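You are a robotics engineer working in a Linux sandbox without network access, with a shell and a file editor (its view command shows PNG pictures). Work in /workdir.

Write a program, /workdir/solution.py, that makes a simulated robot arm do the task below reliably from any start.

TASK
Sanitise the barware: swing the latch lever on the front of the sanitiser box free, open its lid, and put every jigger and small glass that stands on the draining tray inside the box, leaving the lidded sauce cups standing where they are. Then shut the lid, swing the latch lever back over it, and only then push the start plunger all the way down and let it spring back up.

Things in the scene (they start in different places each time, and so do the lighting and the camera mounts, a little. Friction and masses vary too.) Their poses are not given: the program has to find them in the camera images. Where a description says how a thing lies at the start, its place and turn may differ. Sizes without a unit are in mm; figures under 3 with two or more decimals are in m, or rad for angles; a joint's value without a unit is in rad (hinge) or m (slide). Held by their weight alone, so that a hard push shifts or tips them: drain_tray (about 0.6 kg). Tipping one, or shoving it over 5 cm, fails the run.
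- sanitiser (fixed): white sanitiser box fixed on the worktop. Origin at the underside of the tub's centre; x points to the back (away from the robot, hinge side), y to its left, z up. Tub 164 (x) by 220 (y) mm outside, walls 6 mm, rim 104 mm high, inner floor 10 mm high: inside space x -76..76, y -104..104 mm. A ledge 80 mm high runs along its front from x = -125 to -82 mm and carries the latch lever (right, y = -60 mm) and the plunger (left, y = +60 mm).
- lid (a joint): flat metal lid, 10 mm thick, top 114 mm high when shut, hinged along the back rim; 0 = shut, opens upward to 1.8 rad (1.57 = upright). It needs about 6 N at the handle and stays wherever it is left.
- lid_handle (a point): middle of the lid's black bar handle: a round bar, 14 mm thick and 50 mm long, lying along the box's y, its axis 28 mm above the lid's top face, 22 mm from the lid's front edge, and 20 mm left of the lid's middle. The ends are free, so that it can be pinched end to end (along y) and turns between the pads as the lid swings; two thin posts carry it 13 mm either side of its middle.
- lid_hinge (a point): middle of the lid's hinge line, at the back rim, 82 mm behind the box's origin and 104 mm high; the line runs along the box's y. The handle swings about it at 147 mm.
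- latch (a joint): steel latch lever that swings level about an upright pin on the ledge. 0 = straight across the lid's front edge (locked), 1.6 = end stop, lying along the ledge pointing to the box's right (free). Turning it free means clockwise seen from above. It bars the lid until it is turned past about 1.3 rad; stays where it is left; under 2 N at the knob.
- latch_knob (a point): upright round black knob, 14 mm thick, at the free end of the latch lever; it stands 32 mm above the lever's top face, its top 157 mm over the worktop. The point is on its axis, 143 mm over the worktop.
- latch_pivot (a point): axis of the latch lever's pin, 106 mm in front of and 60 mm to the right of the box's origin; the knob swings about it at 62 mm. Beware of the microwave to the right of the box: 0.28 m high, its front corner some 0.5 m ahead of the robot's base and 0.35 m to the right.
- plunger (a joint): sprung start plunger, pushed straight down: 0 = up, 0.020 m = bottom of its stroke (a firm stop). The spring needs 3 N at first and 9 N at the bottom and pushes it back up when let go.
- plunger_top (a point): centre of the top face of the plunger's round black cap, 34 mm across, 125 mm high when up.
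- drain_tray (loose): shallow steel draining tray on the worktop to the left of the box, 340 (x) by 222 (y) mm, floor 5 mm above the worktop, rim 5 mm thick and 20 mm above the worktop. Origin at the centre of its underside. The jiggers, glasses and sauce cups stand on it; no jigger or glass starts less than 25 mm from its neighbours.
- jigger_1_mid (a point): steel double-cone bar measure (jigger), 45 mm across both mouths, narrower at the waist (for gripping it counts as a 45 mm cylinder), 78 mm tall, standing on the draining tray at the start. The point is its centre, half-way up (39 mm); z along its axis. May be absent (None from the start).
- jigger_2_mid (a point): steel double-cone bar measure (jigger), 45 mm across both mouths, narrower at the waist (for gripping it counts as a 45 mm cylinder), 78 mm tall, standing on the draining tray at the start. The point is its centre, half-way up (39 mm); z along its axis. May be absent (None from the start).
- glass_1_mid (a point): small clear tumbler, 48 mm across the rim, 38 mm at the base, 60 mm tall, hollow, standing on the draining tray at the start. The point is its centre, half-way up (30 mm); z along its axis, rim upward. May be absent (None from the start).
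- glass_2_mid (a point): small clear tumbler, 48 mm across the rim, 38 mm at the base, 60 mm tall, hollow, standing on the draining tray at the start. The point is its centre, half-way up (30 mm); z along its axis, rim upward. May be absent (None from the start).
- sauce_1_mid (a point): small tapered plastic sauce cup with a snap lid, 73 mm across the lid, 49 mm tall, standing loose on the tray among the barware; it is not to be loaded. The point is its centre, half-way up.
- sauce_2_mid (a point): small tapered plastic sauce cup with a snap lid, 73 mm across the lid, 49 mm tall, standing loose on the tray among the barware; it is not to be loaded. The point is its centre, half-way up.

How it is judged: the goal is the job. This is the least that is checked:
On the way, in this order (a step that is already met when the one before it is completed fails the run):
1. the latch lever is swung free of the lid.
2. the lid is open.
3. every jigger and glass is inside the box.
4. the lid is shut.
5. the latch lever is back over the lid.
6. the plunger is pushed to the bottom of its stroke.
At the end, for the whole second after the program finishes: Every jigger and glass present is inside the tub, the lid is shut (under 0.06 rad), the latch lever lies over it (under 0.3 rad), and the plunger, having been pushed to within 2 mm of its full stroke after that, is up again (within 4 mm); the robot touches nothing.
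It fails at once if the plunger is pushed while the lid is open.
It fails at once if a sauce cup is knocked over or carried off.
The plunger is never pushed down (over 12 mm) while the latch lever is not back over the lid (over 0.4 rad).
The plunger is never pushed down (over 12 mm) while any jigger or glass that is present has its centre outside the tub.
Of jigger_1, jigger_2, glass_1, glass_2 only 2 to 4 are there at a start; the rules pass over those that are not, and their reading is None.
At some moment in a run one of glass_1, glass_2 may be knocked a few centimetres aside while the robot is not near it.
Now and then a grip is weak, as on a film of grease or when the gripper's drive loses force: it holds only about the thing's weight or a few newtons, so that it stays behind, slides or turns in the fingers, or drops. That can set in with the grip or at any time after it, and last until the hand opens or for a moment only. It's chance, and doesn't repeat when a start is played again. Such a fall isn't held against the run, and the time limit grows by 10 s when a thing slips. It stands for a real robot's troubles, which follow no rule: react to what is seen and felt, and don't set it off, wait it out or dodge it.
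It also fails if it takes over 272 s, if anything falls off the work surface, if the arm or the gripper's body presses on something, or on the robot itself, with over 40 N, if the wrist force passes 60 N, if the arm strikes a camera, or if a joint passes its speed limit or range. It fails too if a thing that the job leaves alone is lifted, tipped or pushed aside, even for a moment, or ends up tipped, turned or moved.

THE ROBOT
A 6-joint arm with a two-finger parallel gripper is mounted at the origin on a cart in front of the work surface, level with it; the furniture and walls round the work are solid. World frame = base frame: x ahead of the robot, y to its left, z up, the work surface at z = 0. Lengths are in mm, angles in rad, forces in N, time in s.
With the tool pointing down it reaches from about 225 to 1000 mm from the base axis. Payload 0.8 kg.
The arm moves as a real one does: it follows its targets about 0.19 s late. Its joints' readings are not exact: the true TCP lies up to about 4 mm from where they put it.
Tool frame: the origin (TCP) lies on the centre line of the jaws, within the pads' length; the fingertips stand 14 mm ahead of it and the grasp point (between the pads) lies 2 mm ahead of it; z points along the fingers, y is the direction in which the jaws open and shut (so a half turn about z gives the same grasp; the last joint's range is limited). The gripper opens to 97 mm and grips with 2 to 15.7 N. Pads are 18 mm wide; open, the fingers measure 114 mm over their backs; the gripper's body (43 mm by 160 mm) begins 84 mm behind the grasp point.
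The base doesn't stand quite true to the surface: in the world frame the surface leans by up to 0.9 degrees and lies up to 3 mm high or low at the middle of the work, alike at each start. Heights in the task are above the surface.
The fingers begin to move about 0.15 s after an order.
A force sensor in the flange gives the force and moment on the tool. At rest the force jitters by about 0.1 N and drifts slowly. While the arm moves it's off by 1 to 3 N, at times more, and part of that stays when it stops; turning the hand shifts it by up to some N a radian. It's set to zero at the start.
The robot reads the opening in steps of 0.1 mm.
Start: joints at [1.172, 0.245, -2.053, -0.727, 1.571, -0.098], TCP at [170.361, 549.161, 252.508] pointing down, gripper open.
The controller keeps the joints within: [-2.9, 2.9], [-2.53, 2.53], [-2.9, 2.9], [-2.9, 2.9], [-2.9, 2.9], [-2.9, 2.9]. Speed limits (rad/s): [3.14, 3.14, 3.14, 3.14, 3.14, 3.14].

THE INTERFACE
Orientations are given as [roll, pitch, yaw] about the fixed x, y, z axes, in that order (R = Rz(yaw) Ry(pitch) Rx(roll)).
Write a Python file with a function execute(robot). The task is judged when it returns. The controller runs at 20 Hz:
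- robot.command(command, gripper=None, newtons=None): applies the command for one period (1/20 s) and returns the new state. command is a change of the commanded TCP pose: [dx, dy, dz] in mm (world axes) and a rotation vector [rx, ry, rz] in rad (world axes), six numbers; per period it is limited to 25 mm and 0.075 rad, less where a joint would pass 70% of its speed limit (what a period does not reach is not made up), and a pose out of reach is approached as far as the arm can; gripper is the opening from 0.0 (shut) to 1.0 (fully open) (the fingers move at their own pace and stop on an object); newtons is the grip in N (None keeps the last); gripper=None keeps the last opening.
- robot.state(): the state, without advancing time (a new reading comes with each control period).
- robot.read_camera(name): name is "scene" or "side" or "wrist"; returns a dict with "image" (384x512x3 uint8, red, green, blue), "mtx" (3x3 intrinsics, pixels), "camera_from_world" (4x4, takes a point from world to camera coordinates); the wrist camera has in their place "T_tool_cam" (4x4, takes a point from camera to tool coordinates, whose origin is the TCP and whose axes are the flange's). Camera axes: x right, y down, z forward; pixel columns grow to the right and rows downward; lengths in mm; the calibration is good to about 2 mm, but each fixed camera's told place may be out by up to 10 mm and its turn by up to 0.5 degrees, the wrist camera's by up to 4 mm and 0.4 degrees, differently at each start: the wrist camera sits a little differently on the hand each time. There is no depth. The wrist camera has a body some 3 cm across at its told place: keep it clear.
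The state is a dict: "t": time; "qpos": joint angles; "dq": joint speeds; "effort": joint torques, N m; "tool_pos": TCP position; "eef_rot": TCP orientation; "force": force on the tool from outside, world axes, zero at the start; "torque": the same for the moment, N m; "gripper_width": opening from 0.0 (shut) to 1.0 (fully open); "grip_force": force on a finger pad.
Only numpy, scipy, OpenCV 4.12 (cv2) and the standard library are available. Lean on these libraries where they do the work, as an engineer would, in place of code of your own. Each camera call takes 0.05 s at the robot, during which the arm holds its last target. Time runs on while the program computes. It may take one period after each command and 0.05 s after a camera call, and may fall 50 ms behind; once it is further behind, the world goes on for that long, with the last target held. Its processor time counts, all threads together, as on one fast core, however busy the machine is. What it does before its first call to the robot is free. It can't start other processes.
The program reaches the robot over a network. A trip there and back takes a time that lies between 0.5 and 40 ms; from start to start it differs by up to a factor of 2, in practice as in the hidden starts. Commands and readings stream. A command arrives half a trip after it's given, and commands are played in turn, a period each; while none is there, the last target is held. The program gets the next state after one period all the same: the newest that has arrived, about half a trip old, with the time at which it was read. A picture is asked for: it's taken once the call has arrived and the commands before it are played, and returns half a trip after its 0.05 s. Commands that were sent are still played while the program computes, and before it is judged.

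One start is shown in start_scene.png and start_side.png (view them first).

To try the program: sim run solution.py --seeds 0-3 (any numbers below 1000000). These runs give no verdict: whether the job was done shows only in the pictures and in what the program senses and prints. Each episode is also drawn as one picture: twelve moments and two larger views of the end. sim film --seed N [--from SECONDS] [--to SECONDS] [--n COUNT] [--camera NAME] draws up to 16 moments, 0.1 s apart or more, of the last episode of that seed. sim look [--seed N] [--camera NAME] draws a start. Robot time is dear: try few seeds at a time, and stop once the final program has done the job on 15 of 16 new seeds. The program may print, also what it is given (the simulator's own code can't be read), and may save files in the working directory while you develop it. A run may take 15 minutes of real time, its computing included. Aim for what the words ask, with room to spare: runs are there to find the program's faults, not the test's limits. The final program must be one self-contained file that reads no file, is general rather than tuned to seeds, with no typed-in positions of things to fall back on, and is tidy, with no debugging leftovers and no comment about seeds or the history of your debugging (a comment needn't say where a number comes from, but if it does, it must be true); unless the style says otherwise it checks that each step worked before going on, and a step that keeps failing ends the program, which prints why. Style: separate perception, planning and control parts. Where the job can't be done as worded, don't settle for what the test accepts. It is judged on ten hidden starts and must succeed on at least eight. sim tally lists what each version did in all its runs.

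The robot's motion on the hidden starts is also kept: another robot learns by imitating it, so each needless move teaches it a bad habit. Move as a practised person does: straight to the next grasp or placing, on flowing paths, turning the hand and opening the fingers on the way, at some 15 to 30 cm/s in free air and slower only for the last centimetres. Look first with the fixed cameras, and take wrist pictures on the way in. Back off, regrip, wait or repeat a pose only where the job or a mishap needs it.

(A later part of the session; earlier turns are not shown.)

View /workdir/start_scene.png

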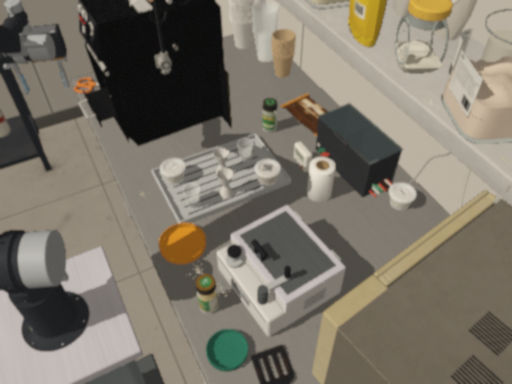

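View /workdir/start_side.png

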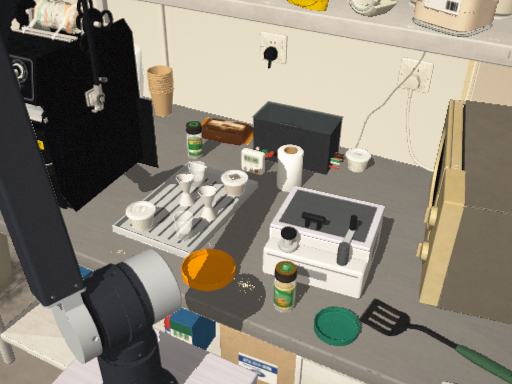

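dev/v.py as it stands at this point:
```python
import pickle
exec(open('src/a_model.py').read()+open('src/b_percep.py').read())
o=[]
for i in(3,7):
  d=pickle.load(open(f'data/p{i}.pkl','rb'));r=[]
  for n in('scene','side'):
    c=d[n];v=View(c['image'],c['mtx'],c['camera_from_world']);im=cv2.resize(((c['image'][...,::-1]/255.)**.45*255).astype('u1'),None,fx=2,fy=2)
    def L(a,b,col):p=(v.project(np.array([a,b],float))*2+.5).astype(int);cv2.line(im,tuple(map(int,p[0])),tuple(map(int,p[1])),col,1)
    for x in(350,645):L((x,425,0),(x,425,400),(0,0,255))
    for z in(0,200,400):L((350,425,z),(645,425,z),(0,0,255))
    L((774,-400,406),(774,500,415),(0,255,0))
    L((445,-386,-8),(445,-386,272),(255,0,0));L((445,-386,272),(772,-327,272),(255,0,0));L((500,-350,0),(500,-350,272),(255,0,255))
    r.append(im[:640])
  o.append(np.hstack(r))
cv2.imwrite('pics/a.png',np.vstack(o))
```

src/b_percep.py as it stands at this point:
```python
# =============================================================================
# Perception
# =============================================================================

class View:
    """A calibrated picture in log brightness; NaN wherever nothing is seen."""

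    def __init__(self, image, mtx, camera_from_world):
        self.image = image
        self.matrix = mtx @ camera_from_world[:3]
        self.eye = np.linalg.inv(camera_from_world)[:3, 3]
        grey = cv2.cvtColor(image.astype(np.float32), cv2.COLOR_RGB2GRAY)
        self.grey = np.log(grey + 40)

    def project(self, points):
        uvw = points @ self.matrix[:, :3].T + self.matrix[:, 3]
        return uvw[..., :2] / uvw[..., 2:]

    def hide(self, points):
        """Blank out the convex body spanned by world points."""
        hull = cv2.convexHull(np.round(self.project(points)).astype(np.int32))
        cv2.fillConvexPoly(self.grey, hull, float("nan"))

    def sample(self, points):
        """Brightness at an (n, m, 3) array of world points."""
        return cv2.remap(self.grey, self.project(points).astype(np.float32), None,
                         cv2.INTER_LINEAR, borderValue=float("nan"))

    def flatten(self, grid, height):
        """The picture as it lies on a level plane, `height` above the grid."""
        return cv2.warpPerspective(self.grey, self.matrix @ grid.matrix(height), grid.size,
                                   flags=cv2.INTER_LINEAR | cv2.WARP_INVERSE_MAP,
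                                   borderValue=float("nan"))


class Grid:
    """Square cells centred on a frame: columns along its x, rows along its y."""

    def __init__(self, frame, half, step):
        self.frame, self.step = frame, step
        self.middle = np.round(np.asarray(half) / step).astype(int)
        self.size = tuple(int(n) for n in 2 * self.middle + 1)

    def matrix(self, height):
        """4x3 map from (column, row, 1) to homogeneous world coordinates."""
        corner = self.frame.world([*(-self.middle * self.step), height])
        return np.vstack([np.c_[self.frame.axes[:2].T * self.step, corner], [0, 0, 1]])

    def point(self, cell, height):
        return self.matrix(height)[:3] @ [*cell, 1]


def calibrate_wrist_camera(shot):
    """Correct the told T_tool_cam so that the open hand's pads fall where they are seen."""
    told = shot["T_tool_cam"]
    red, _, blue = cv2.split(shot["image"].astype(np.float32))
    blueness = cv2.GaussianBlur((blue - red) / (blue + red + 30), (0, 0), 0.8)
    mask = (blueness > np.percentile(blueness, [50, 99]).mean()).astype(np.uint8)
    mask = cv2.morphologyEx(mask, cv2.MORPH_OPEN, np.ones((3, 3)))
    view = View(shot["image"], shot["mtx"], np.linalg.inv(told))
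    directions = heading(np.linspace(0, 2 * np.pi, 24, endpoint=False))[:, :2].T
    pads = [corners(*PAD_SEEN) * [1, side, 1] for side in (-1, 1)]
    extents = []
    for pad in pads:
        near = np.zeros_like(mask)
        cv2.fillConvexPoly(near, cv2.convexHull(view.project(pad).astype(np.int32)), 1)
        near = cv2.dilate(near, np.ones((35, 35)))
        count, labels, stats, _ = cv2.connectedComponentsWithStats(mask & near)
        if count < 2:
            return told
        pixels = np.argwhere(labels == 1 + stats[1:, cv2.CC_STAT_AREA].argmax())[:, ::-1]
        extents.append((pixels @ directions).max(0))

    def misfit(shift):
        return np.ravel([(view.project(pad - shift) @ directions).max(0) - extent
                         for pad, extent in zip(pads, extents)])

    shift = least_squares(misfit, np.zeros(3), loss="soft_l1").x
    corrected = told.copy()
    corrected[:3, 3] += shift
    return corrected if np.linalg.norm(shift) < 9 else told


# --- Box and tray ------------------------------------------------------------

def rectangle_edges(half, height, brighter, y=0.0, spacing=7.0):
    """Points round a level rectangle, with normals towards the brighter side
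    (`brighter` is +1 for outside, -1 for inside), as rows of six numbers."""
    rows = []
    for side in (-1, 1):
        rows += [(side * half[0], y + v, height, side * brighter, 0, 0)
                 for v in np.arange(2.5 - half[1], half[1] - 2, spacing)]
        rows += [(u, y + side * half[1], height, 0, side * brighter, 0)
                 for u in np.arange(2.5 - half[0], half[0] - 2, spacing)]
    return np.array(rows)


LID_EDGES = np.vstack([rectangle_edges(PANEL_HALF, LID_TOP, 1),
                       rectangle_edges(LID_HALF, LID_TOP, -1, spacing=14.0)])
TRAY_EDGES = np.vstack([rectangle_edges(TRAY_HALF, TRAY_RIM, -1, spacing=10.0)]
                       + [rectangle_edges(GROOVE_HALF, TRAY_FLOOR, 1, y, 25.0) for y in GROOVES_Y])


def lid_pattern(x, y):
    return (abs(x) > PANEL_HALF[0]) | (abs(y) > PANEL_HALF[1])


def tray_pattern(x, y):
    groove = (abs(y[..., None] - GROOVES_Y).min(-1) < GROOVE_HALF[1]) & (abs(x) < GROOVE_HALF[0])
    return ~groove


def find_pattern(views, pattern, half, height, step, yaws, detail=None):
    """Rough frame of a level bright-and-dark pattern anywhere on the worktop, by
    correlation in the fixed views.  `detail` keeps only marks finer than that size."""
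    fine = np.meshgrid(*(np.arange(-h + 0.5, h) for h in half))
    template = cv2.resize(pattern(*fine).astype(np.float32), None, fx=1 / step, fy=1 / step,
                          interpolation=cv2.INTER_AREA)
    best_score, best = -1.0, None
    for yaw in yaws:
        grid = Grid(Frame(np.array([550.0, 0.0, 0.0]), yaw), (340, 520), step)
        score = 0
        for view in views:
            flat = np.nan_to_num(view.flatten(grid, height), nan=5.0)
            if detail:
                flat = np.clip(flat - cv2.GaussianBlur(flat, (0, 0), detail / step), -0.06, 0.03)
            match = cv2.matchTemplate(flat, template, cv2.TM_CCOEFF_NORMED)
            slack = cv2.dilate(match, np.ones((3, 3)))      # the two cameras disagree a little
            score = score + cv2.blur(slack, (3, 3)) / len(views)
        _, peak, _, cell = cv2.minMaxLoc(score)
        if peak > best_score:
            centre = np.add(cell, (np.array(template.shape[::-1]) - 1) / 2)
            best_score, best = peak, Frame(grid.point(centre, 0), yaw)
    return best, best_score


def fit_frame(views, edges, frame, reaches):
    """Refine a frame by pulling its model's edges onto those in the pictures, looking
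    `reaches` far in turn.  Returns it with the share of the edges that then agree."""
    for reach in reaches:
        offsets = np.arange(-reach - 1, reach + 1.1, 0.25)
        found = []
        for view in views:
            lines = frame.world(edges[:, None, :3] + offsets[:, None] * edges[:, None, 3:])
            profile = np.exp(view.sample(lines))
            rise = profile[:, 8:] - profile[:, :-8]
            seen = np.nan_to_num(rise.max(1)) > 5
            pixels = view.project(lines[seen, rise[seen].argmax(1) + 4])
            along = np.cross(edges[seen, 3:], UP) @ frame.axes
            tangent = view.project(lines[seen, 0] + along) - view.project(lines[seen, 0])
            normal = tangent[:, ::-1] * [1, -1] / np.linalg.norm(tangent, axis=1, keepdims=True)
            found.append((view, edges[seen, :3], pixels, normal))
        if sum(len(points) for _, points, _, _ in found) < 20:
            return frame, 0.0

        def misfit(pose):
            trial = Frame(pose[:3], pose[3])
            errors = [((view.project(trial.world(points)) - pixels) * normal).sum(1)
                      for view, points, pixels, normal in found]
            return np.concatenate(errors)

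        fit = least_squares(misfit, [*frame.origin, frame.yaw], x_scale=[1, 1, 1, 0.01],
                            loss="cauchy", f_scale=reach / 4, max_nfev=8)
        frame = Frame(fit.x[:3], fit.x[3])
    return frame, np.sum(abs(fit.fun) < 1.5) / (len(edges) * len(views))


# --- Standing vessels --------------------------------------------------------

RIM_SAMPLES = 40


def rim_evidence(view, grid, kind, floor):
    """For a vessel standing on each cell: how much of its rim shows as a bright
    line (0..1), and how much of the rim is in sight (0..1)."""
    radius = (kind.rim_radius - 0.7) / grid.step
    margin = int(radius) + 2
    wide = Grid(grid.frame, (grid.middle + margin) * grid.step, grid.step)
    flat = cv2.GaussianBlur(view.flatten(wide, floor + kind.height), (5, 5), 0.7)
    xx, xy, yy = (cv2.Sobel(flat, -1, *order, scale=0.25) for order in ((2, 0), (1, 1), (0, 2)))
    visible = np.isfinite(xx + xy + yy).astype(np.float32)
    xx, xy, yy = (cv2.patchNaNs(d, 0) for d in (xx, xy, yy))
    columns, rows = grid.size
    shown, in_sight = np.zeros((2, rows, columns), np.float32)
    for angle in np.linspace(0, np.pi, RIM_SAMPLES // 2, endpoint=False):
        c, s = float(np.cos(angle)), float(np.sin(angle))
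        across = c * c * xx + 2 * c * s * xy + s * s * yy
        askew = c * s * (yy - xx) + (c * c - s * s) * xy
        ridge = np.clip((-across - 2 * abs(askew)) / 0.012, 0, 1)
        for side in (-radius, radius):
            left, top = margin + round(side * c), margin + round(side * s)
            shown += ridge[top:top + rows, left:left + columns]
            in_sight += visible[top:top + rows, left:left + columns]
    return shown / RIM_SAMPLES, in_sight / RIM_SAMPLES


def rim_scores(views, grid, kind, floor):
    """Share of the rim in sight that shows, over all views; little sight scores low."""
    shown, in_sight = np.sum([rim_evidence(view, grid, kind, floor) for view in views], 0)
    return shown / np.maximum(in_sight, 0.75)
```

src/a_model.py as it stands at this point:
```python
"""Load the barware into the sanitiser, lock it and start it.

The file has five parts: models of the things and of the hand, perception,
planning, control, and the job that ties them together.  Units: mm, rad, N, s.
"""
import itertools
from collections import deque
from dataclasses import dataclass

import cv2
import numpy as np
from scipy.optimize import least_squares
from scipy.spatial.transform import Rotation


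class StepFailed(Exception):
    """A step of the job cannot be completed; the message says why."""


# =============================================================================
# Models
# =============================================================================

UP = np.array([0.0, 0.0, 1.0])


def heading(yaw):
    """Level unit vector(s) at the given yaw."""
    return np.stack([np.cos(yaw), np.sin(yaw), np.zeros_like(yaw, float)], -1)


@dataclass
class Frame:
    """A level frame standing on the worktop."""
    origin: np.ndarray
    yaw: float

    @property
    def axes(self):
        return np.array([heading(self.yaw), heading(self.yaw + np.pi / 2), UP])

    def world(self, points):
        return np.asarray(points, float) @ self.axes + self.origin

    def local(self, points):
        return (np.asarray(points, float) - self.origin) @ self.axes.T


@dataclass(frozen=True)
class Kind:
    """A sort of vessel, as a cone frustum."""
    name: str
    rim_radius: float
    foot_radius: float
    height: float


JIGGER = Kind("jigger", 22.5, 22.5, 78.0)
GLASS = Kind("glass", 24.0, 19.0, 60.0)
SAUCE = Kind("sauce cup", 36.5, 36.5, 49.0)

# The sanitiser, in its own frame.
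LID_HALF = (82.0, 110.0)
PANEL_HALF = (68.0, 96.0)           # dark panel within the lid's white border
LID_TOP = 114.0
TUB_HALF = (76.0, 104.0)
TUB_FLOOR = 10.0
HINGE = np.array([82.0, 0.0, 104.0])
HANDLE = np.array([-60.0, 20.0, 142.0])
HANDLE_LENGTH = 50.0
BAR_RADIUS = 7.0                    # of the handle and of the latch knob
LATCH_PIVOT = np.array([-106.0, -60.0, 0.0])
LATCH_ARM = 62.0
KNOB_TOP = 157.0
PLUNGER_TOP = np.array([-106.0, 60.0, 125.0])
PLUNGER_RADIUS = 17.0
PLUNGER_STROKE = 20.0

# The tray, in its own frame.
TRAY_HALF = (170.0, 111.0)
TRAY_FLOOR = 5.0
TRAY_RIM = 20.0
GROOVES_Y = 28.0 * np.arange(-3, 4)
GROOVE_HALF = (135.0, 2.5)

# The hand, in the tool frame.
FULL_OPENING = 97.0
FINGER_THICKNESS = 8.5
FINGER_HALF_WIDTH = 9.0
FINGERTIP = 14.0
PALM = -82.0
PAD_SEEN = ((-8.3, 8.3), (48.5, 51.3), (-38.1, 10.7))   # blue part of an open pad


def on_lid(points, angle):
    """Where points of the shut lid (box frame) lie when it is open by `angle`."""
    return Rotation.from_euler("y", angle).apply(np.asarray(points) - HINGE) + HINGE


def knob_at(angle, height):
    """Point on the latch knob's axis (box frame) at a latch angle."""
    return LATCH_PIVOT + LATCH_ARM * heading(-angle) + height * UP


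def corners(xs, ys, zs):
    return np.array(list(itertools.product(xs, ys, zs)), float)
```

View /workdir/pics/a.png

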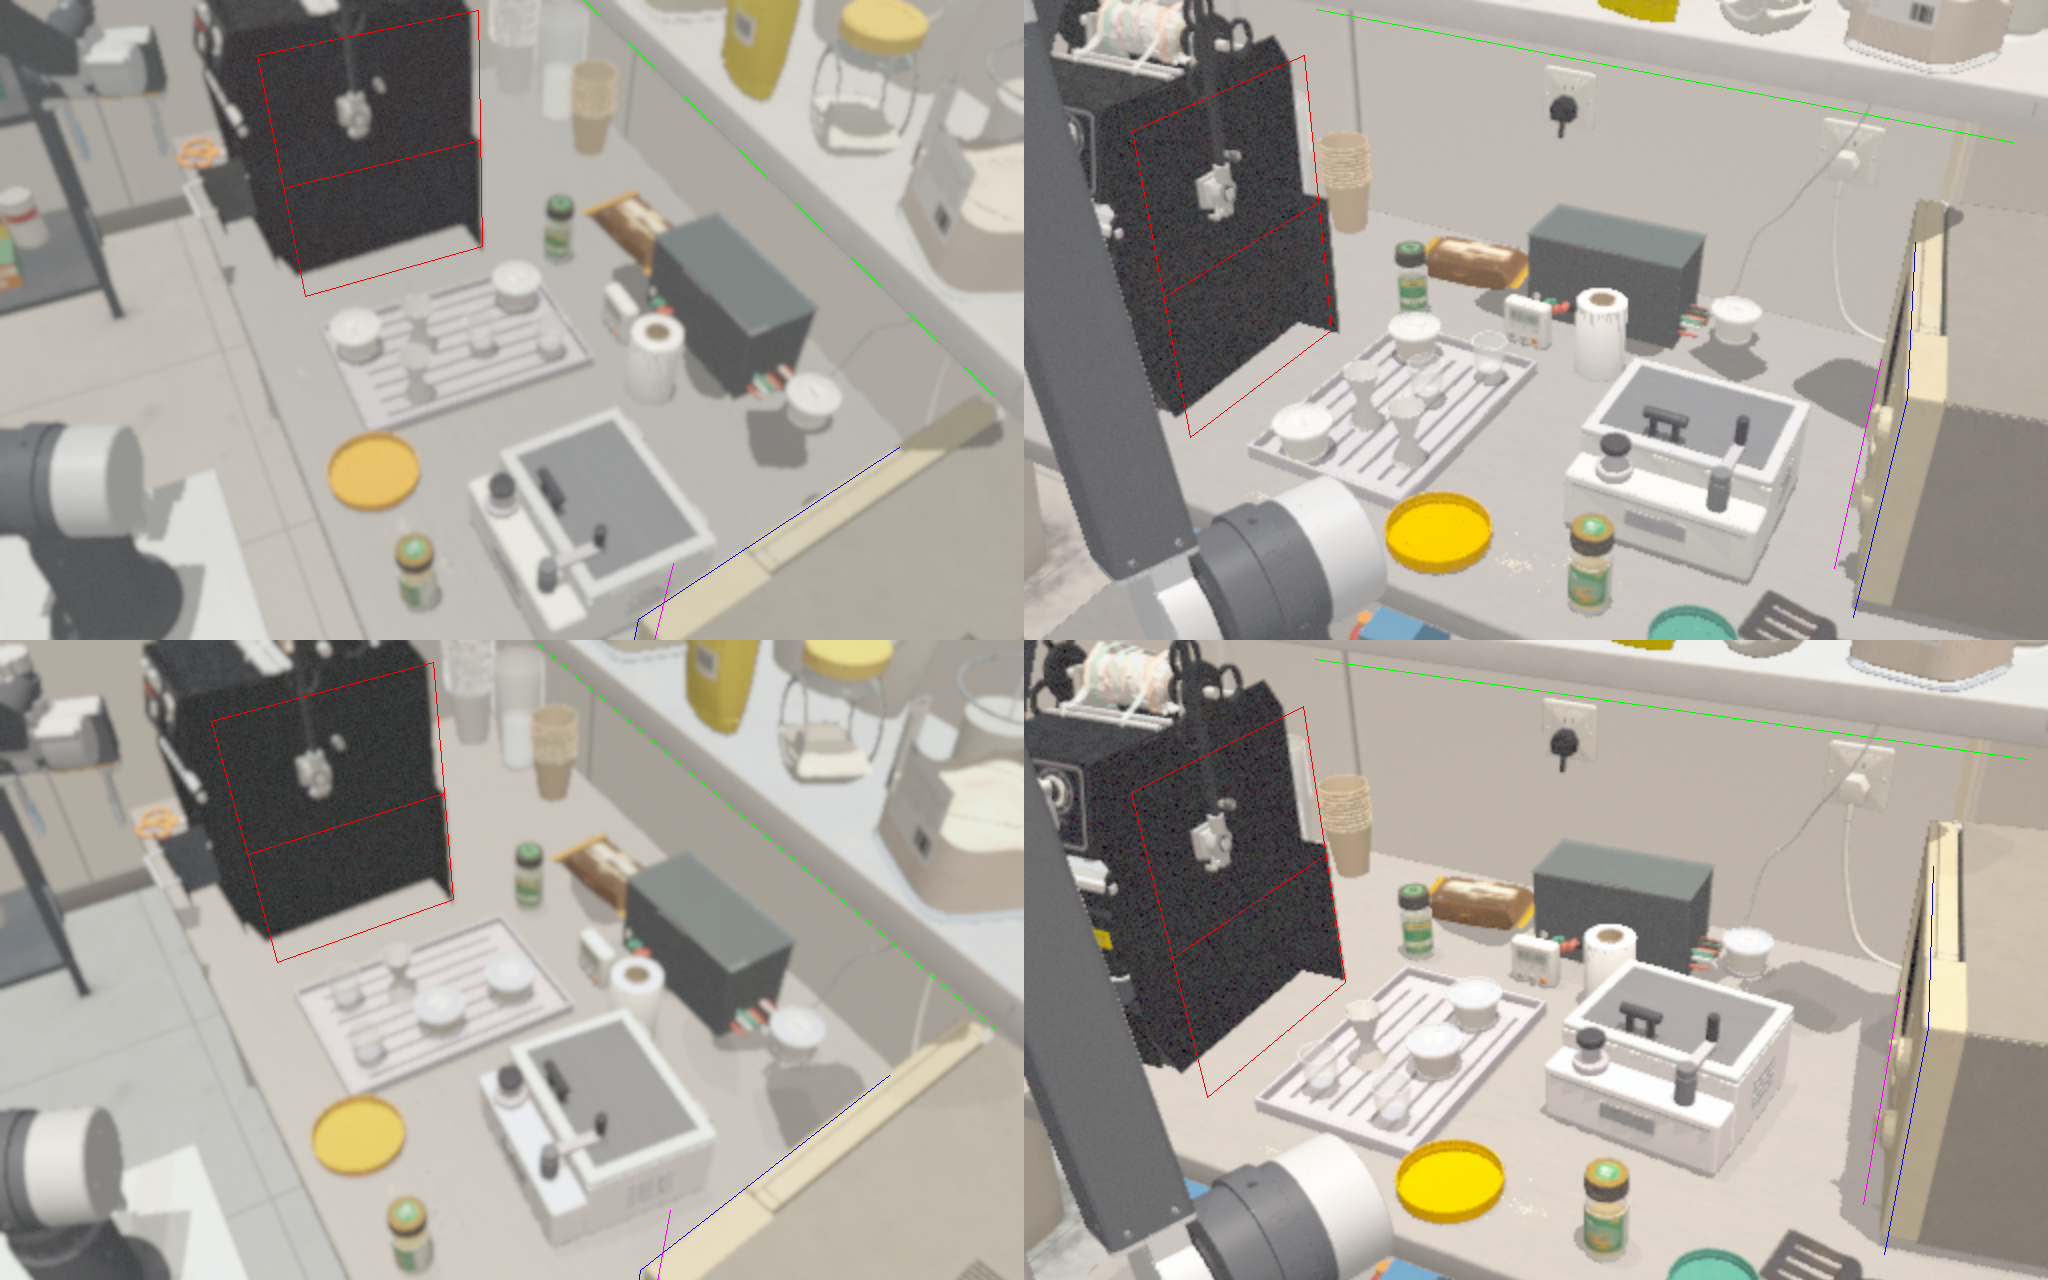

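```bash
cd /workdir; python3 - <<'E'
s=open('src/b_percep.py').read()
i=s.index('def fit_frame');j=s.index('# --- Standing vessels')
s=s[:i]+'''def edge_rises(view, edges, frame, offsets):
    """Lines across the edges, and the rise in log brightness over 2 mm along them."""
    span = round(2 / (offsets[1] - offsets[0]))
    lines = frame.world(edges[:, None, :3] + offsets[:, None] * edges[:, None, 3:])
    profile = view.sample(lines)
    return lines[:, span // 2:-span // 2], np.nan_to_num(profile[:, span:] - profile[:, :-span])


def slide_frame(views, edges, frame, reach=24):
    """Shift and turn a rough frame to where most of its edges vote for."""
    best_votes, best = -np.inf, frame
    for turn in np.linspace(-0.075, 0.075, 7):
        turned = Frame(frame.origin, frame.yaw + turn)
        rise = sum(edge_rises(view, edges, turned, np.arange(-reach - 1.0, reach + 2))[1].clip(-0.1, 0.1)
                   for view in views)
        votes = [rise[normal > 0].sum(0) + rise[normal < 0].sum(0)[::-1] for normal in edges.T[3:5]]
        votes = cv2.blur(np.array(votes), (3, 1))
        if votes.max(1).sum() > best_votes:
            best_votes = votes.max(1).sum()
            best = Frame(turned.world([*(votes.argmax(1) - reach), 0]), turned.yaw)
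    return best


def fit_frame(views, edges, frame):
    """Refine a frame by pulling its model's edges onto those in the pictures.
    Returns it with the share of the edges that then agree."""
    for reach in (6.0, 2.5):
        found = []
        for view in views:
            lines, rise = edge_rises(view, edges, frame, np.arange(-reach - 1, reach + 1.1, 0.25))
            seen = rise.max(1) > 0.04
            lines, rise = lines[seen], rise[seen]
            points = lines[np.arange(len(lines)), rise.argmax(1)]
            pixels = view.project(points)
            tangent = view.project(points + np.cross(edges[seen, 3:], UP) @ frame.axes) - pixels
            found.append((view, edges[seen, :3], pixels, unit(tangent[:, ::-1] * [1, -1])))
        if sum(len(model) for _, model, _, _ in found) < 20:
            return frame, 0.0

        def misfit(pose):
            trial = Frame(pose[:3], pose[3])
            return np.concatenate([((view.project(trial.world(model)) - pixels) * normal).sum(1)
                                   for view, model, pixels, normal in found])

        fit = least_squares(misfit, [*frame.origin, frame.yaw], x_scale=[1, 1, 1, 0.01],
                            loss="cauchy", f_scale=reach / 3, max_nfev=8)
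        frame = Frame(fit.x[:3], fit.x[3])
    return frame, np.sum(abs(fit.fun) < 2) / (len(edges) * len(views))


# --- Latch and lid -----------------------------------------------------------

def black_bar_score(view, ends):
    """How well a black round bar between two world points matches the picture."""
    axis = unit(ends[1] - ends[0])
    ring = circle(axis, BAR_RADIUS, 16)
    pixels = view.project(np.vstack([ends[0] + ring, ends[1] + ring])).astype(np.float32)
    hull = cv2.convexHull(pixels)[:, 0]
    hull = np.vstack([hull, hull[:1]])
    walked = np.r_[0, np.cumsum(np.linalg.norm(np.diff(hull, axis=0), axis=1))]
    stops = np.linspace(0, walked[-1], 32, endpoint=False)
    outline = np.c_[np.interp(stops, walked, hull[:, 0]), np.interp(stops, walked, hull[:, 1])]
    outward = unit((np.roll(outline, -1, 0) - np.roll(outline, 1, 0))[:, ::-1] * [1, -1])
    outward *= 3.5 * view.focal / np.linalg.norm(ends[0] - view.eye)
    probes = np.float32([outline - outward, outline + outward])
    inside, outside = cv2.remap(view.grey, probes, None, cv2.INTER_LINEAR, borderValue=float("nan"))
    blackness = np.clip((4.55 - inside) / 0.2, 0, 1)
    return np.nansum(blackness * np.clip((outside - inside) / 0.2, -1, 1)) / len(stops)


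def best_angle(angles, scores):
    """The middle of the highest peak, and its score."""
    scores = np.asarray(scores)
    top = (scores > scores.max() - 0.08) & (abs(angles - angles[scores.argmax()]) < 0.2)
    return angles[top].mean(), scores.max()


def measure_latch(view, box):
    angles = np.arange(-0.12, 1.74, 0.03)
    return best_angle(angles, [
        black_bar_score(view, box.world([knob_at(a, KNOB_TOP - 32), knob_at(a, KNOB_TOP)]))
        for a in angles])


def measure_lid(views, box):
    angles = np.arange(-0.06, 1.86, 0.02)
    bar = HANDLE + np.outer([-0.5, 0.5], [0, HANDLE_LENGTH, 0])
    return best_angle(angles, [
        np.mean([black_bar_score(view, box.world(on_lid(bar, a))) for view in views])
        for a in angles])


# --- Standing vessels --------------------------------------------------------

RIM_SAMPLES = 40


def rim_evidence(view, grid, kind):
    """For a vessel standing on each cell: how much of its rim shows, as a bright
    line or a step in brightness (0..1), and how much of it is in sight (0..1)."""
    radius = (kind.rim_radius - 0.6) / grid.step
    margin = int(radius) + 2
    wide = Grid(grid.frame, (grid.middle + margin) * grid.step, grid.step)
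    flat = cv2.GaussianBlur(view.flatten(wide, kind.height), (5, 5), 0.7)
    slopes = [cv2.Sobel(flat, -1, *order) for order in ((1, 0), (0, 1), (2, 0), (1, 1), (0, 2))]
    visible = np.isfinite(sum(slopes)).astype(np.float32)
    x, y, xx, xy, yy = (cv2.patchNaNs(slope, 0) * visible for slope in slopes)
    columns, rows = grid.size
    shown, in_sight = np.zeros((2, rows, columns), np.float32)
    for angle in np.linspace(0, np.pi, RIM_SAMPLES // 2, endpoint=False):
        c, s = float(np.cos(angle)), float(np.sin(angle))
        across = c * c * xx + 2 * c * s * xy + s * s * yy
        askew = c * s * (yy - xx) + (c * c - s * s) * xy
        line = np.clip((-across - 2 * abs(askew)) / 0.05, 0, 1)
        step = np.clip((abs(c * x + s * y) - 3 * abs(c * y - s * x)) / 0.12, 0, 0.8)
        edge = np.maximum(line, step)
        for side in (-radius, radius):
            left, top = margin + round(side * c), margin + round(side * s)
            shown += edge[top:top + rows, left:left + columns]
            in_sight += visible[top:top + rows, left:left + columns]
    return shown / RIM_SAMPLES, in_sight / RIM_SAMPLES


def find_standing(views, grid, kinds, least_score, known=()):
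    """Vessels that stand on the grid's plane, other than the `known` ones, best
    first.  Several views tell a jigger from a glass, by the height of its rim."""
    candidates = []
    for kind in kinds:
        shown, in_sight = np.sum([rim_evidence(view, grid, kind) for view in views], 0)
        score = cv2.GaussianBlur(shown / np.maximum(in_sight, 0.5 + 0.25 * len(views)), (3, 3), 0.7)
        peaks = (score > least_score) & (score == cv2.dilate(score, np.ones((15, 15))))
        candidates += [Vessel(kind, grid.point((column, row), kind.height / 2), score[row, column])
                       for row, column in np.argwhere(peaks)]
    found = []
    for vessel in sorted(candidates, key=lambda v: -v.score):
        if not any(vessel.overlaps(other) for other in [*known, *found]):
            found.append(vessel)
    return found


def track_standing(view, vessel, reach=8):
    """Update a standing vessel's place from a closer picture; False if it is not there."""
    grid = Grid(Frame(vessel.foot, 0.0), (reach, reach), 1.0)
    found = find_standing([view], grid, [vessel.kind], 0.55)
    if found:
        vessel.centre, vessel.score = found[0].centre, found[0].score
    return bool(found)


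'''
s=s.replace("        self.image = image\n","        self.image = image\n        self.focal = mtx[0, 0]\n")
s=s.replace("rectangle_edges(TRAY_HALF, TRAY_RIM, -1, spacing=10.0)","rectangle_edges(np.subtract(TRAY_HALF, TRAY_WALL), TRAY_RIM, 1)")
open('src/b_percep.py','w').write(s)
s=open('src/a_model.py').read()
s=s.replace("TRAY_RIM = 20.0\n","TRAY_RIM = 20.0\nTRAY_WALL = 5.0\n")
s=s.replace('''@dataclass
class Frame''','''def unit(vectors):
    return vectors / np.linalg.norm(vectors, axis=-1, keepdims=True)


def circle(axis, radius, count):
    """Points on a circle about an axis through the origin."""
    across = np.linalg.svd(axis[None])[2][1:]
    return radius * heading(np.linspace(0, 2 * np.pi, count, endpoint=False))[:, :2] @ across


def corners(xs, ys, zs):
    return np.array(list(itertools.product(xs, ys, zs)), float)


@dataclass
class Frame''')
s=s[:s.rindex('def corners')]
s=s.replace('''
# The sanitiser, in''','''

@dataclass(eq=False)
class Vessel:
    kind: Kind
    centre: np.ndarray
    score: float

    @property
    def foot(self):
        return self.centre - UP * self.kind.height / 2

    def overlaps(self, other):
        apart = np.linalg.norm((self.centre - other.centre)[:2])
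        return apart < self.kind.rim_radius + other.kind.rim_radius - 8


# The sanitiser, in''')
open('src/a_model.py','w').write(s)
E
cat > src/c_plan.py <<'E'
# =============================================================================
# Planning
#
# A hand pose is (x, y, z, yaw, lean).  The hand leans away from its camera's
# side: the camera then looks straight down and keeps off the open lid.
# =============================================================================

LEAN = 0.28
LEFT_LIMIT = 425.0          # the work space ends at this y, before the furniture
LATCH_FREE = 1.53
LATCH_LOCKED = 0.04
LID_OPEN = 1.64
GRIP_HEIGHT = {JIGGER: 60.0, GLASS: 46.0}       # of the TCP over a vessel's foot
CARRY_HEIGHT = 138.0                            # of a carried vessel's underside
SLOTS = [(21, -48), (21, 48), (-42, -48), (-42, 48)]    # in the tub, back row first


def hand_rotation(poses):
    poses = np.asarray(poses)
    return Rotation.from_euler("xyz", np.stack([np.full_like(poses[..., 3], np.pi),
                                                -poses[..., 4], poses[..., 3]], -1))


def at_height(pose, z):
    return np.r_[pose[:2], z, pose[3:]]


def raised(pose, rise):
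    return at_height(pose, pose[2] + rise)


def latch_pose(box, angle):
    """Holding the knob.  The hand turns with the lever, which brings its narrow side
    to the microwave."""
    return np.r_[box.world(knob_at(angle, 147.0)), box.yaw - 0.25 - 0.65 * angle, LEAN]


def lid_pose(box, angle):
    """Pinching the handle end to end."""
    return np.r_[box.world(on_lid(HANDLE, angle)) - 2 * UP, box.yaw, LEAN]


def plunger_pose(box, depth):
    """The shut fingers' tips on the plunger's cap."""
    return np.r_[box.world(PLUNGER_TOP + (FINGERTIP - depth) * UP), box.yaw - 0.25, 0.0]


def survey_poses(tray, box):
    """The way from the start to the latch: round the tray's near corner and over the
    tray, with the places for three pictures of the tray and one of the box."""
    return ([*tray.world([-270, 70, 265]), tray.yaw + 0.6, LEAN / 2],
            [[*tray.world([-70, 0, 265]), tray.yaw + 0.1, LEAN],
             [*tray.world([-10, -70, 255]), tray.yaw, LEAN],
             [*tray.world([0, -170, 245]), tray.yaw, LEAN]],
            [*box.world([-40, -20, 225]), box.yaw - 0.2, LEAN])


def hand_points(opening):
    """Points on the fingers, and on the body, wrist and camera, in the tool frame."""
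    across = np.outer([-1, 1], [opening / 2, opening / 2 + FINGER_THICKNESS]).ravel()
    fingers = corners((-FINGER_HALF_WIDTH, 0, FINGER_HALF_WIDTH), across, (FINGERTIP, -2, -18, -40))
    bulk = np.vstack([corners((-22, 22), np.linspace(-80, 80, 7), (PALM, PALM - 35, PALM - 70)),
                      circle(UP, 38, 8) - 200 * UP,
                      corners((51, 83), (-4, 28), (-155, -123))])
    return fingers, bulk


def cuboid_distance(points, low, high):
    outside = np.maximum(np.subtract(low, points), np.subtract(points, high))
    return np.linalg.norm(np.maximum(outside, 0), axis=-1) + np.minimum(outside.max(-1), 0)


class Obstacles:
    """What the hand must keep off while the lid is open."""

    def __init__(self, box, vessels=()):
        self.box, self.vessels = box, vessels

    def fixed_distance(self, points):
        local = self.box.local(points)
        return np.min([LEFT_LIMIT - points[:, 1],
                       cuboid_distance(local, (-125, -110, -10), (82, 110, 104)),
                       cuboid_distance(local, (-123, -130, 0), (-89, 77, 135)),
                       cuboid_distance(on_lid(local, -LID_OPEN), (-82, -110, 104), (82, 110, 114))], 0)

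    def vessel_distance(self, points):
        distance = np.full(len(points), np.inf)
        for vessel in self.vessels:
            offset = points - vessel.centre
            distance = np.minimum(distance, np.maximum(
                np.hypot(offset[:, 0], offset[:, 1]) - vessel.kind.rim_radius,
                offset[:, 2] - vessel.kind.height / 2))
        return distance

    def crowding(self, poses, opening):
        """For each pose, by how many mm it falls short of a comfortable clearance."""
        turns = hand_rotation(poses).as_matrix().transpose(0, 2, 1)
        fingers, bulk = ((points @ turns + poses[:, None, :3]).reshape(-1, 3)
                         for points in hand_points(opening))
        near_fingers = np.minimum(self.fixed_distance(fingers), self.vessel_distance(fingers))
        near_bulk = self.fixed_distance(bulk)
        return (np.maximum(14 - near_fingers.reshape(len(poses), -1).min(1), 0)
                + np.maximum(20 - near_bulk.reshape(len(poses), -1).min(1), 0))


def plan_grasp(vessel, obstacles, yaw_now):
    """The hand pose and opening that take a vessel with room to spare and little turning."""
    opening = 2 * vessel.kind.rim_radius + 20
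    yaws = obstacles.box.yaw + np.arange(-1.8, 1.85, 0.1)
    poses = np.array([[*(vessel.foot + GRIP_HEIGHT[vessel.kind] * UP + 2 * heading(yaw)), yaw, LEAN]
                      for yaw in yaws])
    crowding = np.maximum(obstacles.crowding(poses, opening),
                          obstacles.crowding(poses + [0, 0, 50, 0, 0], opening))
    cost = crowding + 0.1 * crowding ** 2 + 3 * abs(yaws - obstacles.box.yaw) + 4 * abs(yaws - yaw_now)
    return poses[cost.argmin()], opening


def plan_transit(start, goal, obstacles, opening):
    """Waypoints to the goal: straight if that is clear, else by the shortest clear bend."""
    def crowding(*path):
        poses = np.vstack([np.linspace(a, b, 9)[1:] for a, b in zip(path, path[1:])])
        return obstacles.crowding(poses, opening).max()

    def length(via):
        return np.linalg.norm((via - start)[:3]) + np.linalg.norm((goal - via)[:3])

    unavoidable = obstacles.crowding(np.array([start, goal]), opening).max() + 2
    best, least = [goal], crowding(start, goal)
    back = np.r_[-obstacles.box.axes[0], 0, 0]
    vias = [raised(start + share * (goal - start) + aside * back, rise)
            for share in (0.35, 0.65) for aside in (0, 40, 90) for rise in (0, 35, 70) if aside or rise]
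    for via in sorted(vias, key=length):
        if least <= unavoidable:
            break
        crowded = crowding(start, via, goal)
        if crowded < least:
            best, least = [via, goal], crowded
    return best


E
cat > src/d_ctrl.py <<'E'
# =============================================================================
# Control
# =============================================================================

PERIOD = 0.05
FAST, STEADY, SLOW = 270.0, 160.0, 70.0     # mm/s
TURN_RATE = 1.3                             # rad/s
SMOOTHING = 5                               # periods over which corners are blended
PICTURE_AGE = 0.058                         # s from a picture to the state that follows it


class Arm:
    """Streams smooth hand paths to the robot, works the fingers and takes pictures.

    Moves advance `goal` along straight lines and return without stopping; the robot
    is sent its moving average, so that one move flows into the next."""

    def __init__(self, robot):
        self.robot = robot
        self.state = robot.state()
        _, pitch, yaw = self.state["eef_rot"]
        self.goal = self.sent = np.r_[self.position, yaw, -pitch]
        self.recent = deque([self.goal] * SMOOTHING, SMOOTHING)
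        self.opening, self.newtons = FULL_OPENING, None
        self.tool_from_camera = calibrate_wrist_camera(robot.read_camera("wrist"))

    @property
    def position(self):
        return np.asarray(self.state["tool_pos"])

    @property
    def force(self):
        return np.asarray(self.state["force"])

    @property
    def width(self):
        return self.state["gripper_width"] * FULL_OPENING

    def tick(self):
        self.recent.append(self.goal)
        target = np.mean(self.recent, 0)
        turn = hand_rotation(target) * hand_rotation(self.sent).inv()
        self.state = self.robot.command(np.r_[(target - self.sent)[:3], turn.as_rotvec()],
                                        self.opening / FULL_OPENING, self.newtons)
        self.sent = target

    def move(self, path, speed, until=None):
        """Pass through one pose or several.  False if `until()` cut the move short."""
        path = np.vstack([self.goal, path])
        legs = np.diff(path, axis=0)
        times = np.r_[0, np.cumsum(np.maximum(np.linalg.norm(legs[:, :3], axis=1) / speed,
                                              np.linalg.norm(legs[:, 3:], axis=1) / TURN_RATE))]
        for time in np.linspace(0, times[-1], int(np.ceil(times[-1] / PERIOD)) + 1)[1:]:
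            self.goal = np.array([np.interp(time, times, column) for column in path.T])
            self.tick()
            if until and until():
                return False
        return True

    def arrive(self, within=3.0, until=None):
        """Let the arm catch up with its goal.  False if `until()` came first."""
        for _ in range(14):
            if np.linalg.norm(self.position - self.goal[:3]) < within:
                break
            self.tick()
            if until and until():
                return False
        return True

    def halt(self):
        """Drop the rest of the path and stay where the arm is."""
        self.goal = np.r_[self.position, self.sent[3:]]
        while np.linalg.norm((self.goal - self.sent)[:3]) > 20:
            self.goal = (self.goal + self.sent) / 2
        self.recent.extend([self.goal] * SMOOTHING)

    def grip(self, newtons):
        """Shut the fingers; returns the width at which they stop."""
        self.opening, self.newtons = 0.0, newtons
        for count in range(30):
            before = self.width
            self.tick()
            if count >= 5 and abs(self.width - before) < 0.35:
                break
        return self.width

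    def release(self, opening):
        self.opening = opening
        for _ in range(20):
            self.tick()
            if self.width > opening - 7:
                break

    def look(self):
        """A wrist picture, posed for the moment it was taken, the fingers blanked out."""
        before = self.robot.state()
        shot = self.robot.read_camera("wrist")
        after = self.state = self.robot.state()
        share = PICTURE_AGE / max(after["t"] - before["t"], PERIOD)
        first, last = Rotation.from_euler("xyz", [before["eef_rot"], after["eef_rot"]])
        tool = np.eye(4)
        tool[:3, :3] = (Rotation.from_rotvec(share * (first * last.inv()).as_rotvec()) * last).as_matrix()
        tool[:3, 3] = self.position + share * (before["tool_pos"] - self.position)
        view = View(shot["image"], shot["mtx"], np.linalg.inv(tool @ self.tool_from_camera))
        inner = self.width / 2 - 1.5
        for part in (corners((-11, 11), (inner, inner + 12), (PALM, FINGERTIP)),
                     corners((-22, 20), (inner, inner + 55), (PALM, PALM + 8))):
            for side in (-1, 1):
                view.hide(part * [1, side, 1] @ tool[:3, :3].T + tool[:3, 3])
        return view

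    def look_fixed(self):
        shots = [self.robot.read_camera(name) for name in ("scene", "side")]
        self.state = self.robot.state()
        return [View(shot["image"], shot["mtx"], shot["camera_from_world"]) for shot in shots]


E
cat > src/e_job.py <<'E'
# =============================================================================
# The job
# =============================================================================

TRIES = 4
KNOB_OPENING = 38.0
HANDLE_OPENING = 72.0


class Job:
    def __init__(self, robot):
        self.arm = Arm(robot)
        self.box = self.tray = None
        self.vessels = []           # those outside the tub
        self.loaded = []            # those inside it
        self.latch = self.lid = 0.0

    def run(self):
        self.survey()
        self.swing_latch(LATCH_FREE)
        self.swing_lid(LID_OPEN)
        self.load_all()
        self.swing_lid(0.0)
        self.swing_latch(LATCH_LOCKED)
        self.push_plunger()

    # --- Finding everything --------------------------------------------------

    def survey(self):
        """Find box and tray with the fixed cameras, then look closer on the way to the latch."""
        arm = self.arm
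        fixed = arm.look_fixed()
        box, box_score = find_pattern(fixed, lid_pattern, LID_HALF, LID_TOP, 6, np.linspace(-0.56, 0.56, 15))
        tray, tray_score = find_pattern(fixed, tray_pattern, (160, 104), TRAY_FLOOR, 4,
                                        np.linspace(-0.24, 0.24, 13), detail=6)
        if box_score < 0.4 or tray_score < 0.15:
            raise StepFailed("the fixed cameras do not show the sanitiser and the tray")

        corner, over_tray, over_box = survey_poses(tray, box)
        arm.move(corner, FAST)
        views = []
        for pose in over_tray:
            arm.move(pose, FAST)
            views.append(arm.look())
        self.tray, tray_fit = fit_frame(views, TRAY_EDGES, slide_frame(views[1:2], TRAY_EDGES, tray))
        arm.move(over_box, FAST)
        view = arm.look()
        self.box, box_fit = fit_frame([view], LID_EDGES, slide_frame([view], LID_EDGES, box))
        log("tray", tray, self.tray, tray_fit, "box", box, self.box, box_fit)
        if tray_fit < 0.2 or box_fit < 0.4:
            raise StepFailed("the wrist camera does not confirm the sanitiser and the tray")
        self.latch, _ = measure_latch(view, self.box)
        self.tray_views = views

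    def take_stock(self):
        self.vessels = find_standing(self.tray_views, self.tray_grid(), (JIGGER, GLASS, SAUCE), 0.5)
        log("stock", *self.vessels)

    def tray_grid(self):
        return Grid(Frame(self.tray.world(TRAY_FLOOR * UP), self.tray.yaw), np.subtract(TRAY_HALF, 18), 1.25)

    # --- Latch and lid -------------------------------------------------------

    def drag(self, poses, speed, held):
        """Draw a gripped part along an arc, easing into its end.  Stops if the part
        leaves the fingers or will not follow."""
        arm = self.arm
        rest = arm.force

        def trouble():
            return arm.width < held - 4 or np.linalg.norm(arm.force - rest) > 24

        if not (arm.move(poses[:-2], speed, trouble) and arm.move(poses[-2:], SLOW, trouble)
                and arm.arrive(3.0, trouble)):
            log("drag trouble", arm.width, arm.force - rest)
            arm.halt()

    def swing_latch(self, target):
        arm = self.arm
        for _ in range(TRIES):
            arm.opening = KNOB_OPENING
            arm.move(raised(latch_pose(self.box, self.latch), 45), FAST)
            view = arm.look()
            box, fit = fit_frame([view], LID_EDGES, self.box)
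            if fit > 0.4:
                self.box = box
            angle, score = measure_latch(view, self.box)
            log("latch before", angle, score, box, fit)
            if score > 0.3:
                self.latch = angle
            grasp = latch_pose(self.box, self.latch)
            arm.move([raised(grasp, 32), grasp], 110)
            arm.arrive(8.0)
            held = arm.grip(10.0)
            if abs(held - 2 * BAR_RADIUS) < 5:
                self.drag([latch_pose(self.box, a) for a in np.linspace(self.latch, target, 20)], 110, held)
            arm.release(KNOB_OPENING)
            angle, score = measure_latch(arm.look(), self.box)
            log("latch after", held, angle, score)
            arm.move(raised(arm.goal, 45), STEADY)
            if score > 0.3:
                self.latch = angle
                if abs(angle - target) < 0.13:
                    return
        raise StepFailed(f"the latch stays at {self.latch:.2f} rad instead of {target:.2f}")

    def swing_lid(self, target):
        arm = self.arm
        for _ in range(TRIES):
            arm.opening = HANDLE_OPENING
            grasp = lid_pose(self.box, self.lid)
            above = raised(grasp, 60)
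            if self.lid > 1 and arm.goal[2] < grasp[2]:
                arm.move(above - np.r_[90 * self.box.axes[0] + 12 * UP, 0, 0], FAST)
            arm.move(above, FAST)
            arm.move(grasp, STEADY)
            arm.arrive(8.0)
            held = arm.grip(15.5)
            if abs(held - HANDLE_LENGTH) < 5:
                self.drag([lid_pose(self.box, a) for a in np.linspace(self.lid, target, 30)], STEADY, held)
            arm.release(HANDLE_OPENING)
            angle, score = measure_lid([arm.look()], self.box)
            log("lid after", held, angle, score)
            arm.move(raised(arm.goal, 55), STEADY)
            if score > 0.3:
                self.lid = angle
                if abs(angle - target) < 0.08:
                    return
        raise StepFailed(f"the lid stays at {self.lid:.2f} rad instead of {target:.2f}")

    # --- Loading -------------------------------------------------------------

    def barware(self):
        return [vessel for vessel in self.vessels if vessel.kind is not SAUCE]

    def obstacles(self, taken):
        return Obstacles(self.box, [vessel for vessel in self.vessels if vessel is not taken])

    def load_all(self):
        self.take_stock()
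        mishaps = 0
        while self.barware():
            vessel = min(self.barware(), key=lambda v: np.linalg.norm(v.centre - self.box.origin))
            if not (self.pick(vessel) and self.place(vessel)):
                mishaps += 1
                if mishaps > 2 * TRIES:
                    raise StepFailed(f"a {vessel.kind.name} cannot be loaded")

    def review_tray(self, view):
        """Bring the tray's stock up to date: a glass may have been knocked aside."""
        missing = [vessel for vessel in self.barware() if not track_standing(view, vessel)]
        strayed = [vessel for vessel in missing if vessel.kind is GLASS]
        known = [vessel for vessel in self.vessels if vessel not in strayed]
        for new in find_standing([view], self.tray_grid(), [GLASS], 0.7, known):
            log("new", new)
            if strayed:
                glass = min(strayed, key=lambda v: np.linalg.norm(v.centre - new.centre))
                glass.centre = new.centre
                strayed.remove(glass)
                missing.remove(glass)
        log("review", *self.barware(), "missing", len(missing))
        return missing

    def pick(self, vessel):
        arm = self.arm
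        obstacles = self.obstacles(vessel)
        grasp, opening = plan_grasp(vessel, obstacles, arm.goal[3])
        arm.opening = opening
        arm.move(plan_transit(arm.goal, at_height(grasp, 160), obstacles, opening), FAST)
        self.review_tray(arm.look())
        grasp, _ = plan_grasp(vessel, obstacles, arm.goal[3])
        arm.move(at_height(grasp, 118), STEADY)
        seen = track_standing(arm.look(), vessel)
        log("close", seen, vessel, grasp)
        if not seen:
            return False
        grasp, _ = plan_grasp(vessel, obstacles, arm.goal[3])
        arm.move([at_height(grasp, 105), raised(grasp, 15)], STEADY)
        arm.move(grasp, 100)
        arm.arrive(8.0)
        held = arm.grip(14.0)
        log("held", held)
        self.grasp = grasp
        if self.holding() and arm.move(raised(grasp, CARRY_HEIGHT - 15), FAST, lambda: not self.holding()):
            return True
        log("lost at lift")
        arm.opening = opening
        arm.move(at_height(arm.goal, 160), STEADY)
        return False

    def holding(self):
        return self.arm.width > 30

    def place(self, vessel):
        arm = self.arm
        hang = GRIP_HEIGHT[vessel.kind]
        slot = SLOTS[len(self.loaded)]
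        down = np.r_[self.box.world([*slot, TUB_FLOOR + hang]), self.box.yaw, LEAN]
        above = raised(down, CARRY_HEIGHT - TUB_FLOOR)
        if not arm.move(plan_transit(arm.goal, above, self.obstacles(vessel), arm.width), FAST,
                        lambda: not self.holding()):
            raise StepFailed("dropped")
        arm.move(raised(down, 90), STEADY)
        rest = arm.force

        def touching():
            return arm.force[2] - rest[2] > 6

        if not (arm.move(raised(down, 15), STEADY, touching) and arm.move(down, SLOW, touching)
                and arm.arrive(3.0, touching)):
            arm.halt()
        log("placed", arm.position - down[:3], arm.force - rest, arm.width)
        arm.release(2 * vessel.kind.rim_radius + 16)
        arm.move(at_height(arm.goal, self.box.origin[2] + 160), FAST)
        self.vessels.remove(vessel)
        self.loaded.append(vessel)
        return True

    # --- Starting ------------------------------------------------------------

    def push_plunger(self):
        """Press until the firm stop is felt, then let the plunger come back up."""
        arm = self.arm
        arm.opening = 0.0
        arm.move(plunger_pose(self.box, -48), FAST)
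        arm.move(plunger_pose(self.box, -8), STEADY)
        rest = arm.force

        def bottomed():
            return arm.force[2] - rest[2] > 16

        if arm.move(plunger_pose(self.box, PLUNGER_STROKE - 4), 50, bottomed):
            arm.move(plunger_pose(self.box, PLUNGER_STROKE + 10), 14, bottomed)
        depth = plunger_pose(self.box, 0)[2] - arm.position[2]
        log("plunger", depth, arm.force - rest)
        arm.halt()
        arm.move(plunger_pose(self.box, 0), SLOW)
        arm.move(plunger_pose(self.box, -40), STEADY)
        arm.arrive()


def execute(robot):
    cv2.setNumThreads(1)
    try:
        Job(robot).run()
        print("Done: barware loaded, lid shut and latched, plunger pushed.")
    except StepFailed as failure:
        print(f"Stopped: {failure}.")
E
cat > dev/harness.py <<'E'

import pickle,time as _time,traceback
np.set_printoptions(precision=2,suppress=True,linewidth=200,legacy='1.25')
_R=[None]
def log(*a):
    def f(x):
        if isinstance(x,Vessel):return f"<{x.kind.name[:3]} {x.centre.round(1)} {x.score:.2f} {getattr(x,'lying','')}>"
        if isinstance(x,Frame):return f"<{x.origin.round(1)} {x.yaw:.3f}>"
        if isinstance(x,(float,np.floating)):return f"{x:.2f}"
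        return str(x)
    print(f"{_R[0].state()['t']:.1f}" if _R[0] else '',*map(f,a))
class _Rec:
    def __init__(s,r):s.r=r;s.log=[];s.pics=[];s.n=0;s.was=False;s.open=0;s.t=0
    def state(s):return s.r.state()
    def command(s,c,g=None,n=None):
        if FAULT:g,n=FAULT(s,g,n)
        st=s.r.command(c,g,n);s.log.append((c,g,st));return st
    def read_camera(s,n):
        c=s.r.read_camera(n);s.pics.append(dict(c,name=n,after=s.r.state()));return c
_execute=execute;_V=[];_init=View.__init__
def _i(s,*a):_init(s,*a);s.t=_R[0].state()['t'] if _R[0] else 0;_V.append(s)
View.__init__=_i
FAULT=None
def execute(robot):
    r=_R[0]=_Rec(robot)
    try:_execute(r)
    except Exception:traceback.print_exc(file=__import__('sys').stdout)
    finally:
        k=int(abs(next(p for p in r.pics if p['name']=='scene')['camera_from_world'][0,3])*1000)%100000
        print('id',k);pickle.dump((r.log,[v.__dict__ for v in _V]),open(f'/workdir/data/r{k}.pkl','wb'))
E
cat > dev/build.sh <<'E'
cd /workdir; cat src/*.py dev/harness.py > dev/sol_dev.py; cat src/*.py | grep -v '^ *log(' > solution.py
E
sh dev/build.sh; time sim run dev/sol_dev.py --seeds 3
```

```text
seed 3: ran (17.8 s, 0.07 s of it while the program computed)
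  peaks (forces smoothed over 0.04 s; joint_speed as a share of its limit): {'wrist_N': 18.25, 'joint_speed': 0.36}
  printed:
    4.0 tray <[524. 226.   0.] 0.000> <[520.7 232.3   3.2] -0.003> 0.71 box <[ 544. -162.    0.] 0.000> <[ 549.4 -160.3   -6.2] 0.025> 0.80
    4.4 latch before 0.01 0.61 <[ 549.5 -158.1   -4.3] 0.024> 0.73
    7.7 latch after 13.90 1.53 0.06
    8.8 latch before 1.48 0.53 <[ 551.7 -161.1   -6.3] 0.012> 0.43
    11.4 latch after 13.80 1.53 0.25
    11.8 latch before 1.53 0.20 <[ 551.7 -161.1   -6.3] 0.012> 0.00
    13.8 latch after 13.80 1.51 0.20
    14.2 latch before 1.56 0.13 <[ 551.7 -161.1   -6.3] 0.012> 0.00
    16.2 latch after 13.80 1.54 0.21
    Stopped: the latch stays at 1.48 rad instead of 1.53.
    id 66179
seed 3 drawn, picture: /workdir/pics/film_13_3.png
1 run

real	0m39.994s
user	0m0.045s
sys	0m0.015s
```

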